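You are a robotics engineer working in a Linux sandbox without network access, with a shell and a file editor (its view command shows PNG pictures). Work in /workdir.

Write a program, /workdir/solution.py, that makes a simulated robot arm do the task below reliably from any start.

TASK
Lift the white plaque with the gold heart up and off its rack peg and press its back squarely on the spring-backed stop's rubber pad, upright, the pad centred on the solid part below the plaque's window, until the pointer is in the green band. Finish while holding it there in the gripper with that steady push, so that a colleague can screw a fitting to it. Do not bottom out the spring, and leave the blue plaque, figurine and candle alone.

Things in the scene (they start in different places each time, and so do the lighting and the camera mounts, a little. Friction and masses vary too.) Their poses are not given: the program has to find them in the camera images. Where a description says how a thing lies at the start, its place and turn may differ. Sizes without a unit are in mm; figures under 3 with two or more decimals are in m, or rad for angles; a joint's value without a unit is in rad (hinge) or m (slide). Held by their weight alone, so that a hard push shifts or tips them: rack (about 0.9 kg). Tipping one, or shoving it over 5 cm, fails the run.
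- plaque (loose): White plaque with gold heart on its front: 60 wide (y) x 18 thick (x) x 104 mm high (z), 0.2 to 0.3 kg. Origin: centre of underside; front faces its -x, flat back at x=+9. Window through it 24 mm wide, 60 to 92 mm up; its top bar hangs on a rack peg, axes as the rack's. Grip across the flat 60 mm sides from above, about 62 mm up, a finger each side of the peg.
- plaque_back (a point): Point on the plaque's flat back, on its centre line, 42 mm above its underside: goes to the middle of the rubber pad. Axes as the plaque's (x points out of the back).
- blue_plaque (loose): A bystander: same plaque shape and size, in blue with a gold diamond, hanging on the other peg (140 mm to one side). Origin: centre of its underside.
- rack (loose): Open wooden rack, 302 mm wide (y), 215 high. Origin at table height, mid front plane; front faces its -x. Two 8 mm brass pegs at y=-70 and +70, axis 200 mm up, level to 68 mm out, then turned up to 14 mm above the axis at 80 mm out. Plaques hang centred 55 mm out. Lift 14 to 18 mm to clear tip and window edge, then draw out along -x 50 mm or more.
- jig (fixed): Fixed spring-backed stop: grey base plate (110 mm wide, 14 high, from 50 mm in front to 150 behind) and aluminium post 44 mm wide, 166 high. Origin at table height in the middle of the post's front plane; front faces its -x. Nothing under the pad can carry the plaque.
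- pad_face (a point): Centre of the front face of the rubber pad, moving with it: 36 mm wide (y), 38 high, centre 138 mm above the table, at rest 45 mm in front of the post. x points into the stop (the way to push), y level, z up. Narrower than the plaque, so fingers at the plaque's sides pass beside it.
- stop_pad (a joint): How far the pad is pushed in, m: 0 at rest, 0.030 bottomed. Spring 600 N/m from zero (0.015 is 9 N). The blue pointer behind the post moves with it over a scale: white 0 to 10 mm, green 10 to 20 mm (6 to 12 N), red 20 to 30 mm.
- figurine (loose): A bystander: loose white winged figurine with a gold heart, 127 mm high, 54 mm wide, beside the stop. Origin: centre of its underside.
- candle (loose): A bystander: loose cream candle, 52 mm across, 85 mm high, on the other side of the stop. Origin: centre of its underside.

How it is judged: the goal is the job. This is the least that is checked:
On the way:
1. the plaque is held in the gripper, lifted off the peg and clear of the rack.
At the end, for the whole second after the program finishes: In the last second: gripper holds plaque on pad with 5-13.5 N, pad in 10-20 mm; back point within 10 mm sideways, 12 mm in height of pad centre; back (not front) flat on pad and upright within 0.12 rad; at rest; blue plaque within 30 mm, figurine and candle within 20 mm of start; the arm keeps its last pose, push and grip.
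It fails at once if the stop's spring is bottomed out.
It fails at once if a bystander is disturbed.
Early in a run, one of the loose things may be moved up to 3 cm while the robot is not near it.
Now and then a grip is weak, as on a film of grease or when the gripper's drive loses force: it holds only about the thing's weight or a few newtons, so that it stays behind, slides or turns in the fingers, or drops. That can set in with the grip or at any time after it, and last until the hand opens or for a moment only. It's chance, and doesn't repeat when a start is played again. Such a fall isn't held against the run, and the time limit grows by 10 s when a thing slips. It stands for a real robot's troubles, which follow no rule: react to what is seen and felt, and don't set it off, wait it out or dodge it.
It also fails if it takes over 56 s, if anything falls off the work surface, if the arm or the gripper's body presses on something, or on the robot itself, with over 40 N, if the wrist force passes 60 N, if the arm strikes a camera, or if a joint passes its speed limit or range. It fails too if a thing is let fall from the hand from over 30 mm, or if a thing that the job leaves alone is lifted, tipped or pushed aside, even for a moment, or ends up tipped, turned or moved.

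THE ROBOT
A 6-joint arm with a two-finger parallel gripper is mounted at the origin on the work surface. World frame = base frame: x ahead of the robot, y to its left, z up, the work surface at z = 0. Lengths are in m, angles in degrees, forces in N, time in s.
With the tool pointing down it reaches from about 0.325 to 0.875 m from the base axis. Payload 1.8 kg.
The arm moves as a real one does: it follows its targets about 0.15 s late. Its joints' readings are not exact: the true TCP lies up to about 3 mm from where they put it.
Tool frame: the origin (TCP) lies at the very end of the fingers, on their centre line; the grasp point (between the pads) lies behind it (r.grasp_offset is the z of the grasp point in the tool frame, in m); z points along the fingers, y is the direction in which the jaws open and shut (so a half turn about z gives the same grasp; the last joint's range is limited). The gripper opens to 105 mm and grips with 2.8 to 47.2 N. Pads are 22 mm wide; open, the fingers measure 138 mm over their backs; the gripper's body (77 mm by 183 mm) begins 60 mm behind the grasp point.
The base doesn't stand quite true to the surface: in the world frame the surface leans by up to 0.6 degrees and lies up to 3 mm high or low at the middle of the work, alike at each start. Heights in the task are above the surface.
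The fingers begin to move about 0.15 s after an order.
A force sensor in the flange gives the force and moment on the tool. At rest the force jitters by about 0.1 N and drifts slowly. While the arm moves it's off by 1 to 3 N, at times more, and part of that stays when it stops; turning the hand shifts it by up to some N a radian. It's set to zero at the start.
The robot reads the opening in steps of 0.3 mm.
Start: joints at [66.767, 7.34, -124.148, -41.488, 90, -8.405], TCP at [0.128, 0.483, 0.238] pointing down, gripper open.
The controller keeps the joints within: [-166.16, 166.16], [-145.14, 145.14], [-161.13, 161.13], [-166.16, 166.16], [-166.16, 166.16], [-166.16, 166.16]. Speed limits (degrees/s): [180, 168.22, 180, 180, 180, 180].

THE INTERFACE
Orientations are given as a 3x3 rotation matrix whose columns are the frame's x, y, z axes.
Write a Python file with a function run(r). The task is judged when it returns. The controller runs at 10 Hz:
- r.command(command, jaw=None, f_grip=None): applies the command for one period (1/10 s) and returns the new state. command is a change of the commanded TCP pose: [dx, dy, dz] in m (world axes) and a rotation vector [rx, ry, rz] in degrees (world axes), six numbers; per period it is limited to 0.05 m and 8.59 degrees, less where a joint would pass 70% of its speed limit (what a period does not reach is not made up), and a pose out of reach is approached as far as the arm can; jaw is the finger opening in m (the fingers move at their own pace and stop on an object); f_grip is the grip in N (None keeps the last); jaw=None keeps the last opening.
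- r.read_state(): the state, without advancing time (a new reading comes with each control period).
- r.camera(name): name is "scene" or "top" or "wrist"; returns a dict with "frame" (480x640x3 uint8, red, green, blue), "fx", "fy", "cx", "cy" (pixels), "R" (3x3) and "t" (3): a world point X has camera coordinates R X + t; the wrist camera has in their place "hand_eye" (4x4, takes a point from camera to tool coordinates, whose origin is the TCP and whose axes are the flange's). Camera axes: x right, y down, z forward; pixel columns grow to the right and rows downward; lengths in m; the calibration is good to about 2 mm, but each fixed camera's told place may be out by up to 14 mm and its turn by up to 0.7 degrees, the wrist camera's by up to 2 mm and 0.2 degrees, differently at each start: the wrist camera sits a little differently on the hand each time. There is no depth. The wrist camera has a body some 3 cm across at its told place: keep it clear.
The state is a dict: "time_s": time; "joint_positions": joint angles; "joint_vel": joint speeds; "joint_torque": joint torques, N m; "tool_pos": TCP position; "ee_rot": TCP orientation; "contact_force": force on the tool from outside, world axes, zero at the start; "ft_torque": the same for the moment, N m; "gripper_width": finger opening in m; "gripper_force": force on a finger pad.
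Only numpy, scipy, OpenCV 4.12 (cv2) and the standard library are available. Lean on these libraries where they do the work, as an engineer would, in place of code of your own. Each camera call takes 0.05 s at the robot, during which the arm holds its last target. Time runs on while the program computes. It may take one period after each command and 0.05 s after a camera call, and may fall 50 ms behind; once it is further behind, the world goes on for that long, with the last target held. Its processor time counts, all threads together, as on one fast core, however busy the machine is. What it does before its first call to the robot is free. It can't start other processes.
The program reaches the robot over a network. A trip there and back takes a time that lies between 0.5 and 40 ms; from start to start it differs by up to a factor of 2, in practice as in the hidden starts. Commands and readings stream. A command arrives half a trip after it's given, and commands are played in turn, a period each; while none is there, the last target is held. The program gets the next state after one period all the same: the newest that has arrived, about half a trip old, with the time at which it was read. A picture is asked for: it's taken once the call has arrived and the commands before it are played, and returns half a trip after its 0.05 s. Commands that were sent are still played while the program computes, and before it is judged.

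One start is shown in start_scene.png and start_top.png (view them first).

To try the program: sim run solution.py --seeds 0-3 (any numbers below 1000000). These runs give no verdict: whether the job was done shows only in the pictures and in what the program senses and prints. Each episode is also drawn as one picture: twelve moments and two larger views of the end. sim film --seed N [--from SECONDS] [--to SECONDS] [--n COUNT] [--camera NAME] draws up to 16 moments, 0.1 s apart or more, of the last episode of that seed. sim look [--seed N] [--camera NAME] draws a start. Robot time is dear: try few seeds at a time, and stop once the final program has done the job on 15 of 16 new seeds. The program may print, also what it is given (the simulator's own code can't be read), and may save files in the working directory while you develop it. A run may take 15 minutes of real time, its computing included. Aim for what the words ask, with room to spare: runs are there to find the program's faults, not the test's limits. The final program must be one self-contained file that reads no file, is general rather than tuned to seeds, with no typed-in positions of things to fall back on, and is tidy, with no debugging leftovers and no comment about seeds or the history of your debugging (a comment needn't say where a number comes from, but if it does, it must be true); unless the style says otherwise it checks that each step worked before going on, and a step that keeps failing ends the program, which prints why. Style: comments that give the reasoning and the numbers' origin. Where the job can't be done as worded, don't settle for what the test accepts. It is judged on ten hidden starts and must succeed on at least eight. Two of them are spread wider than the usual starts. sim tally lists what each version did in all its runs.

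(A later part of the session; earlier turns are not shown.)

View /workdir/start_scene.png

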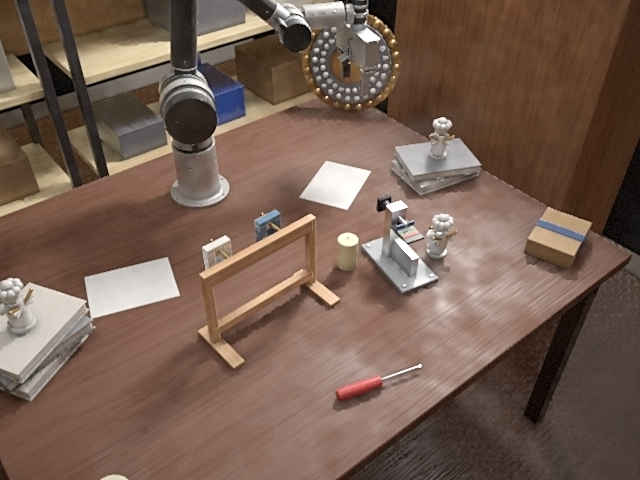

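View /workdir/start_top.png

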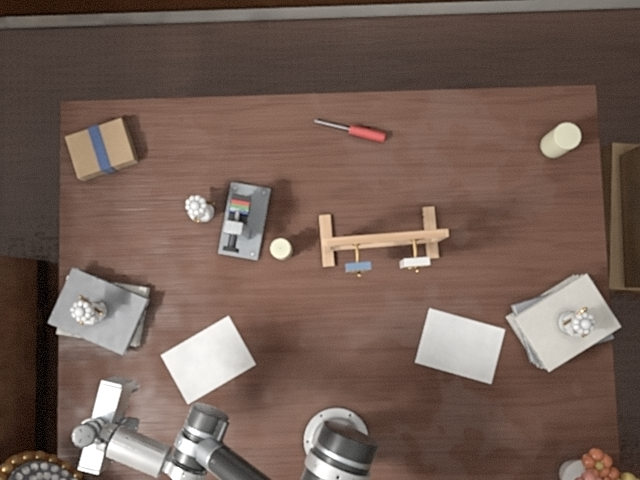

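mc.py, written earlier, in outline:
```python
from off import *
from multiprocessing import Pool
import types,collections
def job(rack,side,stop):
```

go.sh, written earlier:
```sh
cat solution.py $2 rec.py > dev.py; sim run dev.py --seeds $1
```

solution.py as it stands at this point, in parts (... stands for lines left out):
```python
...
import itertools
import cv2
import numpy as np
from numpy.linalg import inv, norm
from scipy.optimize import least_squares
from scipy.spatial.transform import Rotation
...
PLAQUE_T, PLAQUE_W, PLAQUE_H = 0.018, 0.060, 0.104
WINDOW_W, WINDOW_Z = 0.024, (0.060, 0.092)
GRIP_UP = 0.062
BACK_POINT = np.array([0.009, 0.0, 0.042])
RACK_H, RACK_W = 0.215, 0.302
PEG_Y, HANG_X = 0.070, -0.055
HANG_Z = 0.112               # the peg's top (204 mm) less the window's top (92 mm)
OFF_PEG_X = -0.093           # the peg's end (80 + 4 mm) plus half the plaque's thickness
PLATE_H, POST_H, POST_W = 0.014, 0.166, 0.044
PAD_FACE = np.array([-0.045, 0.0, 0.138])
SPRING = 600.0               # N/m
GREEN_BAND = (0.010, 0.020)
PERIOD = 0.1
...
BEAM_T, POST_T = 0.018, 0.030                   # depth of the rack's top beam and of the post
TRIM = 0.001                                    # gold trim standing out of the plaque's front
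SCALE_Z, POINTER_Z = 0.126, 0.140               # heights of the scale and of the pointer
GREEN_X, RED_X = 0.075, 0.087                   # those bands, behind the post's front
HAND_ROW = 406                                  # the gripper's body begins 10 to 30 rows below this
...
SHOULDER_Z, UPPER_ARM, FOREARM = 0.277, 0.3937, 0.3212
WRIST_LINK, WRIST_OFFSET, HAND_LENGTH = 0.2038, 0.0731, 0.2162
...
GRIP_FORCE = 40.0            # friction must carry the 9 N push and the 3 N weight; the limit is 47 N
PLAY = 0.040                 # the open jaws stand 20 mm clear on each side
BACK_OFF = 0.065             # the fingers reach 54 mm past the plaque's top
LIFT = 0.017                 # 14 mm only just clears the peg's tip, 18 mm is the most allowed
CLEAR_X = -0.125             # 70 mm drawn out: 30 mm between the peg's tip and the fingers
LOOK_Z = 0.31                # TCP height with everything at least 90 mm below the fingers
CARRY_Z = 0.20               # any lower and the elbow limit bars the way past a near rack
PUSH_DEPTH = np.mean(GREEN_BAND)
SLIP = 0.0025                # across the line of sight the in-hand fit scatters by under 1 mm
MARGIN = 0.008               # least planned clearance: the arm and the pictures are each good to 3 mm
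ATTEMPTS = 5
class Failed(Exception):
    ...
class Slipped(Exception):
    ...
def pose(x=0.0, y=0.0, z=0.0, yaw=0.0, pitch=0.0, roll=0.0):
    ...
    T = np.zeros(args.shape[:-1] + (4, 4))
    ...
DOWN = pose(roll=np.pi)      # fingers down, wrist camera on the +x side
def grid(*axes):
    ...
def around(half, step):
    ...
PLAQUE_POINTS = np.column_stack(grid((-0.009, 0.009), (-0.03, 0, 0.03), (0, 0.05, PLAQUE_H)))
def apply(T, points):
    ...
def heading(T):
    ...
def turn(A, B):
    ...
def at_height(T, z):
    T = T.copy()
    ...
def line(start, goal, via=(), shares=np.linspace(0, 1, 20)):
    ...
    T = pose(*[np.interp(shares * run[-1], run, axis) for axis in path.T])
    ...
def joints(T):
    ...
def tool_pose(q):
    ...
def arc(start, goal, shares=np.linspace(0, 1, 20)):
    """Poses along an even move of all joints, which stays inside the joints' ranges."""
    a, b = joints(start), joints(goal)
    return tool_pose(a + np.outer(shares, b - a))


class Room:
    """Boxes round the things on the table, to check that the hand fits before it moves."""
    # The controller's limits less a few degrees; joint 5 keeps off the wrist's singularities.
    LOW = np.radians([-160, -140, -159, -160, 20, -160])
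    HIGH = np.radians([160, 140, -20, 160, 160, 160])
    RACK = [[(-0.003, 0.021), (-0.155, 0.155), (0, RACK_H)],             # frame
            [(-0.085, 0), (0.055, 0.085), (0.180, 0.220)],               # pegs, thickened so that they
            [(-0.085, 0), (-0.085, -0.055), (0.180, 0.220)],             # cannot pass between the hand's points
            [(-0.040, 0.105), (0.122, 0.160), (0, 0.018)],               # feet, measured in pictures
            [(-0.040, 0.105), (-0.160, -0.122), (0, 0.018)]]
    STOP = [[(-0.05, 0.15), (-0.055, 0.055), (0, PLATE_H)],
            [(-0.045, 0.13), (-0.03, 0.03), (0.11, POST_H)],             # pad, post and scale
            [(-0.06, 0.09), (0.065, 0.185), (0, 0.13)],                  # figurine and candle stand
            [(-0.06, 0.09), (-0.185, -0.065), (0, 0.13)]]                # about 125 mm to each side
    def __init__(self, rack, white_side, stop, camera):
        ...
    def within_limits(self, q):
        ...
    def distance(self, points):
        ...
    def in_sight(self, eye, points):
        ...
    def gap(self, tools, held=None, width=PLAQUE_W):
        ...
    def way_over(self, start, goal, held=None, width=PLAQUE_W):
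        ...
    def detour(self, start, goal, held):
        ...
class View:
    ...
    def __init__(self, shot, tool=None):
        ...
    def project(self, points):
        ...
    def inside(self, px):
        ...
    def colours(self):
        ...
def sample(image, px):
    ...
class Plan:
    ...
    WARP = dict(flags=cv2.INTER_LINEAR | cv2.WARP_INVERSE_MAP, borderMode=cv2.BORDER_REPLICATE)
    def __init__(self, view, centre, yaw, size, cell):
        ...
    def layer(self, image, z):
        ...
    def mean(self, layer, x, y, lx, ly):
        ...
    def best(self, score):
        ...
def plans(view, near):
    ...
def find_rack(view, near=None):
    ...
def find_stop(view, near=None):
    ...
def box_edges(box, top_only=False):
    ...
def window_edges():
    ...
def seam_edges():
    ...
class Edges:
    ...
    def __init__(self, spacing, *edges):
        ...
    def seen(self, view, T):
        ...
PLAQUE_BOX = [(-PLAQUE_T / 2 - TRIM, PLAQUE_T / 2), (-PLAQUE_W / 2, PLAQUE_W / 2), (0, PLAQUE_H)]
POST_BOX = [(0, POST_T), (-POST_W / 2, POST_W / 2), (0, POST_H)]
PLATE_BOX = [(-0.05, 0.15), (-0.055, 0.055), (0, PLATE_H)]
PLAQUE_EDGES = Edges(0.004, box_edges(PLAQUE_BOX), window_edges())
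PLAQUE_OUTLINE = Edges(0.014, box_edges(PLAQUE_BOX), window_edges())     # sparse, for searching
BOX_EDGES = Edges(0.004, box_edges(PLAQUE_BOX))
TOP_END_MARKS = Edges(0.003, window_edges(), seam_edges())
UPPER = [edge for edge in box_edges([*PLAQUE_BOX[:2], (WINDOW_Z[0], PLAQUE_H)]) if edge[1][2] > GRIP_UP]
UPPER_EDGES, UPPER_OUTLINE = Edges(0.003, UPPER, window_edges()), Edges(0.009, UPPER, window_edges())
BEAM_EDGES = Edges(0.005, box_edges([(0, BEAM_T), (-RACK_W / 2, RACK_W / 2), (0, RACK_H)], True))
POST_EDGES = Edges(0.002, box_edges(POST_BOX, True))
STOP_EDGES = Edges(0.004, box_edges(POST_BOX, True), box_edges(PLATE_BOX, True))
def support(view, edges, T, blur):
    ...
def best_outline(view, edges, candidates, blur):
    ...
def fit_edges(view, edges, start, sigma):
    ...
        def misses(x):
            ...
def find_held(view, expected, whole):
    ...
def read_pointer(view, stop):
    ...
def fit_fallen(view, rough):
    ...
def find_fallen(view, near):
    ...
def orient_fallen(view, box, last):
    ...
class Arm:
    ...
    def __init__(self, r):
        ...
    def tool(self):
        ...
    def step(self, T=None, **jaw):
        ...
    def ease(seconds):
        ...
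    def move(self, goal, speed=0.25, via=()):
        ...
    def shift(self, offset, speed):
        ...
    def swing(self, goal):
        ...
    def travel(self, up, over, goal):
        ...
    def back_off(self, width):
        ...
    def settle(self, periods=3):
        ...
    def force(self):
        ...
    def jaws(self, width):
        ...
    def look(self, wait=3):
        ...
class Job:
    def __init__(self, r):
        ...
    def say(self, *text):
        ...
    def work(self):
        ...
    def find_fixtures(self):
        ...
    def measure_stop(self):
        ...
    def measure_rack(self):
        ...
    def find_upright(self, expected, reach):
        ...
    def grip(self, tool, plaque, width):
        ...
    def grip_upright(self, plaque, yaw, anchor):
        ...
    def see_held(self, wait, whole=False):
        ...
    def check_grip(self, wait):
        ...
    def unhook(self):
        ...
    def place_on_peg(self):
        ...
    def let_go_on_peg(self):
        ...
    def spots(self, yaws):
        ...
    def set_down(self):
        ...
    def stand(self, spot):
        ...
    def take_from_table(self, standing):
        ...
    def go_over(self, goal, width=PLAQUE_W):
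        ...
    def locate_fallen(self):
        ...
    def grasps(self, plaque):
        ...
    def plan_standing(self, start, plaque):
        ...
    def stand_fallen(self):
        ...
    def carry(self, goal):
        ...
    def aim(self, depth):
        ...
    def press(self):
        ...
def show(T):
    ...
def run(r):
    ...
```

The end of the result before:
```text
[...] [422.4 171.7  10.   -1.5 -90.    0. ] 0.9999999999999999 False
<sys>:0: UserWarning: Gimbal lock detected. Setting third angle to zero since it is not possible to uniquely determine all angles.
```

```bash
cd /workdir; cat > mc2.py <<'E'
from mc import *
def why(j,P):
    room=j.room;spots=j.spots(np.radians(around(112.5,22.5)));print('spots',len(spots))
    for tool,width in j.grasps(P):
        before,held=tool@pose(z=-BACK_OFF),inv(tool)@P
        ends=spots@inv(held)
        print(width,round(np.degrees(np.arccos(-tool[2,2]))),'g',room.gap(line(before,tool),width=width).min().round(3),np.degrees(joints(tool)).round(),bool(room.way_over(pose(.45,0,.26)@DOWN,before,width=width)),'lim',room.within_limits(joints(ends)).sum(),'free',(room.gap(ends,width=width)>.016).sum())
j=job(pose(.5645,.296,0,.065),-1,pose(.5412,-.2248,0,.17))
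why(j,pose(.4224,.1717,.009,0,-np.pi/2))
why(j,pose(.43,0.,.03,roll=np.pi/2))
why(j,pose(.43,0.25,.009,0,np.pi/2))
E
python3 mc2.py
```

```text
spots 389
0.06 45 g -1.0 [  24.  103. -137. -192.   73.   18.] False lim 351 free 127
0.06 45 g -1.0 [  24.  103. -137. -192.   73. -162.] False lim 233 free 121
0.06 30 g -1.0 [  20.   92. -148. -178.   80.   18.] False lim 337 free 87
0.06 30 g -1.0 [  20.   92. -148. -178.   80. -162.] False lim 177 free 72
0.06 20 g -1.0 [  18.   81. -152. -162.   84.   17.] False lim 333 free 0
0.06 20 g -1.0 [  18.   81. -152. -162.   84. -163.] False lim 121 free 58
0.06 10 g 0.053 [  16.   66. -153. -139.   87.   16.] False lim 297 free 0
0.06 10 g -1.0 [  16.   66. -153. -139.   87. -164.] False lim 21 free 13
spots 389
0.018 45 g -0.011 [ -33.   34. -134.  -50.  126. -133.] False lim 268 free 102
0.018 45 g -0.011 [ -33.   34. -134.  -50.  126.   47.] False lim 178 free 90
0.018 30 g -0.011 [ -29.   36. -140.  -70.  116. -122.] False lim 248 free 70
0.018 30 g -0.011 [ -29.   36. -140.  -70.  116.   58.] False lim 129 free 56
0.018 20 g -0.011 [ -25.   38. -143.  -82.  108. -116.] False lim 241 free 0
0.018 20 g -0.011 [ -25.   38. -143.  -82.  108.   64.] False lim 89 free 46
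0.018 10 g -0.011 [ -21.   40. -144.  -91.   99. -111.] False lim 203 free 0
0.018 10 g -0.011 [ -21.   40. -144.  -91.   99.   69.] False lim 15 free 6
spots 389
0.06 45 g -0.011 [ 15.  51. -81.   2. 101.  11.] False lim 207 free 132
0.06 45 g -1.0 [  15.   51.  -81.    2.  101. -169.] False lim 229 free 135
0.06 30 g -0.033 [ 16.  45. -99. -25.  98.  14.] False lim 170 free 91
0.06 30 g -1.0 [  16.   45.  -99.  -25.   98. -166.] False lim 209 free 99
0.06 20 g -0.045 [  17.   44. -108.  -43.   96.   16.] False lim 128 free 76
0.06 20 g -1.0 [  17.   44. -108.  -43.   96. -164.] False lim 199 free 0
0.06 10 g -0.034 [  18.   45. -117.  -62.   93.   18.] False lim 26 free 19
0.06 10 g -1.0 [  18.   45. -117.  -62.   93. -162.] False lim 147 free 0
```

```bash
cd /workdir; sed -i 's/\[(-0.06, 0.09), (0.065, 0.185), (0, 0.13)\],  /[(-0.05, 0.07), (0.080, 0.170), (0, 0.13)],  /; s/\[(-0.06, 0.09), (-0.185, -0.065), (0, 0.13)\]\]/[(-0.05, 0.07), (-0.170, -0.080), (0, 0.13)]]/' solution.py;  OMP_NUM_THREADS=1 python3 mc.py | head -1; bash go.sh 11-16 > o.txt; grep -v "DBG held" o.txt; grep "DBG held False" o.txt | awk -F'[][]' '{print $2}' | awk '{printf "%.1f ", $1*.82-$3*.57}'
```

```text
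Counter({('up', True): 56, ('side', False): 51, ('fwd', False): 37, ('back', False): 29, ('fwd', True): 23, ('side', True): 8, ('up', False): 4}) 0
seed 11: ran (23.73 s, 1.53 s of it while the program computed)
  peaks (forces smoothed over 0.04 s; joint_speed as a share of its limit): {'wrist_N': 8.78, 'joint_speed': 0.33}
  printed:
     4.8 s: DBG stop 0.8290906917327919 [ 491.3 -299.4   -0.   -10.7   -0.    -0. ]
     7.2 s: DBG rack 0.984329111618505 [631.2 150.3   2.  -25.   -0.   -0. ]
     8.2 s: DBG upright 0.9487249018832881 [ 1.8 -1.9 -2.6 -0.  -0.4 -1. ]
    18.4 s: DBG post 0.825442797227829 [-1.6  0.9 -0.   0.   0.  -0. ]
    19.9 s: DBG push [-2.7 -0.3  0.5] None [3.8 0.7 0.5]
    20.8 s: DBG push [-6.8 -0.1  2. ] None [10.   0.5  0.9]
    21.6 s: DBG push [-8.9  0.1  2.4] 0.013874999999999998 [13.9  0.5  1. ]
    22.4 s: DBG push [-9.   0.5  2.1] 0.013999999999999999 [13.9  0.5  1. ]
    22.4 s: holding: pointer at 14.0 mm, push 9.0 N, back point +0.5 mm sideways and +1.0 mm up from the pad's centre
    log d/r23243_64.pkl
seed 12: ran (29.31 s, 1.57 s of it while the program computed)
  peaks (forces smoothed over 0.04 s; joint_speed as a share of its limit): {'wrist_N': 8.85, 'joint_speed': 0.26}
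  printed:
     3.3 s: DBG stop 0.865830836515902 [596.8 343.    0.  -11.   -0.   -0. ]
     6.3 s: DBG rack 0.9368038105173603 [ 543.3 -325.3   -1.2   -2.     0.    -0. ]
     7.3 s: DBG upright 0.968513774757208 [ 0.8 -2.9  5.3  0.1 -0.2 -0.3]
    10.0 s: the gripper has lost its force
    13.1 s: DBG upright 0.9766326459180309 [ 0.9 -3.8  6.1 -0.1 -0.2 -1.1]
    24.0 s: DBG post 0.8754325372078552 [-1.4 -0.6 -0.   0.   0.   0. ]
    25.5 s: DBG push [-3.1 -0.4 -0.1] None [3.9 0.4 0.6]
    26.4 s: DBG push [-5.8 -1.1  1.1] None [9.9 0.5 0.7]
    27.2 s: DBG push [-9.1 -1.2  2.2] 0.013249999999999998 [14.6  0.5  0.8]
    27.9 s: DBG push [-9.1 -1.2  2. ] 0.013249999999999998 [14.6  0.5  0.8]
    27.9 s: holding: pointer at 13.2 mm, push 9.1 N, back point +0.5 mm sideways and +0.8 mm up from the pad's centre
    log d/r23247_55.pkl
seed 13: ran (23.47 s, 1.44 s of it while the program computed)
  peaks (forces smoothed over 0.04 s; joint_speed as a share of its limit): {'wrist_N': 8.72, 'joint_speed': 0.26}
  printed:
     3.5 s: DBG stop 0.8215707356831656 [631.2 319.    0.  -14.3  -0.   -0. ]
     6.3 s: DBG rack 0.7385847655165917 [ 549.4 -305.1    5.1   -4.6    0.    -0. ]
     7.3 s: DBG upright 0.9322643774649985 [-0.   1.4 -3.3 -0.1 -0.4 -0.4]
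    18.2 s: DBG post 0.5003560838256105 [-1.8  0.4 -0.  -0.   0.   0. ]
    19.7 s: DBG push [-2.7  0.5  0.4] None [3.7 0.6 0.5]
    20.5 s: DBG push [-6.3 -0.8  1.7] None [10.   0.7  0.9]
    21.4 s: DBG push [-9.1 -1.1  2.5] 0.013374999999999998 [14.1  0.7  1. ]
    22.1 s: DBG push [-9.  -1.   2.3] 0.013499999999999984 [14.1  0.7  1. ]
    22.1 s: holding: pointer at 13.5 mm, push 9.0 N, back point +0.7 mm sideways and +1.0 mm up from the pad's centre
    log d/r23241_71.pkl
seed 14: ran (29.3 s, 1.95 s of it while the program computed)
  peaks (forces smoothed over 0.04 s; joint_speed as a share of its limit): {'wrist_N': 10.37, 'joint_speed': 0.29}
  printed:
     3.0 s: DBG stop 0.8346831767650637 [534.5 300.6   0.    6.2  -0.   -0. ]
     6.0 s: DBG rack 0.6593938004151206 [ 511.2 -343.5   -2.    17.6    0.     0. ]
     7.1 s: DBG upright 0.9248189314533565 [ 0.9 -2.6  4.7  0.5 -0.1 -0.5]
    18.1 s: DBG post 0.5165959606701994 [-2.   0.4 -0.   0.   0.   0. ]
    19.7 s: DBG push [-2.2 -0.4 -0. ] None [4.  0.3 0.6]
    20.6 s: DBG push [-6.1 -0.   2.3] None [10.1  0.7  0.8]
    21.4 s: DBG push [-8.3  0.1  3.2] None [14.4  0.7  0.8]
    22.1 s: DBG push [-8.3 -1.4  1.2] None [14.6  0.7  0.9]
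    22.9 s: DBG push [-8.2  1.6 -1.2] None [14.9  0.6  0.9]
    23.6 s: DBG push [-9.2 -4.7  3.2] None [16.   0.8  0.8]
    24.3 s: DBG push [-9.4  2.2  2.2] None [16.2  0.6  0.9]
    25.0 s: DBG push [-9.3  2.1  2.2] None [16.2  0.6  0.9]
    25.8 s: DBG push [-9.4  2.2  2.1] None [16.2  0.6  0.9]
    26.5 s: DBG push [-9.1  2.   2.1] None [16.2  0.6  0.9]
    27.2 s: DBG push [-9.4  2.3  2.2] None [16.2  0.6  0.9]
    27.9 s: DBG push [-8.6  3.2 -3.3] None [15.5  0.6  1. ]
    27.9 s: gave up: the pointer and the push did not settle in the green band
    log d/r23251_72.pkl
seed 15: ran (26.52 s, 1.49 s of it while the program computed)
  peaks (forces smoothed over 0.04 s; joint_speed as a share of its limit): {'wrist_N': 8.87, 'joint_speed': 0.26}
  printed:
     5.1 s: DBG stop 0.6909423209296767 [ 552.9 -345.1    0.    -4.6   -0.    -0. ]
     6.0 s: DBG stop 0.8706870699357255 [ 553.4 -345.4    0.    -4.5   -0.    -0. ]
     9.1 s: DBG rack 0.9605528255087765 [541.  339.8   1.7 -16.1   0.    0. ]
    10.1 s: DBG upright 0.9570465070567296 [ 1.1 -1.1  0.9  0.1 -0.  -0.2]
    21.3 s: DBG post 0.741207562121539 [-0.5  1.6 -0.  -0.   0.   0. ]
    22.8 s: DBG push [-2.7 -0.7  0.5] None [3.9 0.6 0.5]
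    23.6 s: DBG push [-6.4  0.6  1.1] None [10.1  0.5  0.9]
    24.4 s: DBG push [-9.2  0.8  2.5] 0.013999999999999999 [14.3  0.5  0.9]
    25.1 s: DBG push [-9.2  0.9  2.2] 0.013999999999999999 [14.3  0.5  0.9]
    25.1 s: holding: pointer at 14.0 mm, push 9.2 N, back point +0.5 mm sideways and +0.9 mm up from the pad's centre
    log d/r23274_87.pkl
seed 16: ran (28.14 s, 1.91 s of it while the program computed)
  peaks (forces smoothed over 0.04 s; joint_speed as a share of its limit): {'wrist_N': 9.39, 'joint_speed': 0.22}
  printed:
     3.6 s: DBG stop 0.8738940997120105 [631.3 248.1   0.   10.2  -0.   -0. ]
     6.0 s: DBG rack 0.9603350849472428 [ 646.5 -241.2    5.7   14.5    0.    -0. ]
     7.1 s: DBG upright 0.9207463792328316 [ 1.   0.9 -0.7 -0.2 -0.1 -0.6]
    17.1 s: DBG post 0.8289162530542822 [-1.8  0.3  0.   0.  -0.  -0. ]
    18.7 s: DBG push [-2.2  2.   0.1] None [3.9 0.3 0.3]
    19.5 s: DBG push [-6.4 -3.3  1.9] None [10.2  0.8  0.9]
    20.3 s: DBG push [-8.4  1.4  2.6] None [14.3  0.6  0.9]
    21.0 s: DBG push [-8.4  1.  -0.7] None [14.4  0.7  1. ]
    21.8 s: DBG push [-9.3 -0.8  2. ] None [15.6  0.7  0.9]
    22.5 s: DBG push [-9.6 -1.   2. ] None [15.6  0.7  0.9]
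    23.2 s: DBG push [-9.5 -0.7  1.9] None [15.6  0.7  0.9]
    23.9 s: DBG push [-9.4 -0.7  1.8] None [15.6  0.7  0.9]
    24.6 s: DBG push [-9.6 -0.8  2. ] None [15.6  0.7  0.9]
    25.3 s: DBG push [-9.5 -1.   2. ] None [15.6  0.7  0.9]
    26.1 s: DBG push [-8.6  0.5  0.2] None [14.8  0.7  1. ]
    26.8 s: DBG push [-8.7  0.7  0.3] None [14.8  0.7  1. ]
    26.8 s: gave up: the pointer and the push did not settle in the green band
    log d/r23276_26.pkl
seed 11 drawn, picture: /workdir/pics/film_26_11.png
seed 12 drawn, picture: /workdir/pics/film_26_12.png
seed 13 drawn, picture: /workdir/pics/film_26_13.png
seed 14 drawn, picture: /workdir/pics/film_26_14.png
seed 15 drawn, picture: /workdir/pics/film_26_15.png
seed 16 drawn, picture: /workdir/pics/film_26_16.png
6 run
-1.0 0.0 -0.1 0.1 0.0 0.6 0.1 0.0 0.0 -0.0 -0.0 -0.2 2.6 -0.0 -0.1 0.0 -0.0 0.0 0.6 0.6 -0.0 0.1 0.5 0.5 -0.1 -0.1 -0.0 -0.0 -0.0 0.0 -0.0 -0.7 -0.7 -0.7 -0.7 -0.1 -0.1 -0.1 0.1 0.0 -0.0 -0.1 -0.1 -0.1 -0.1 -0.1 -0.1 -0.2 -0.1 -0.1 -0.1 -0.1 -0.2 -0.0 1.0 0.1 0.2 0.2 0.3 0.3 0.2 0.1 0.1 0.1 0.1 0.0 -0.0 -0.1 -0.1 -0.0 0.6 0.6 0.4 0.5 0.4 0.5 0.5 0.5 0.5 0.5 0.5 0.5 0.5 0.5 
<sys>:0: UserWarning: Gimbal lock detected. Setting third angle to zero since it is not possible to uniquely determine all angles.
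```

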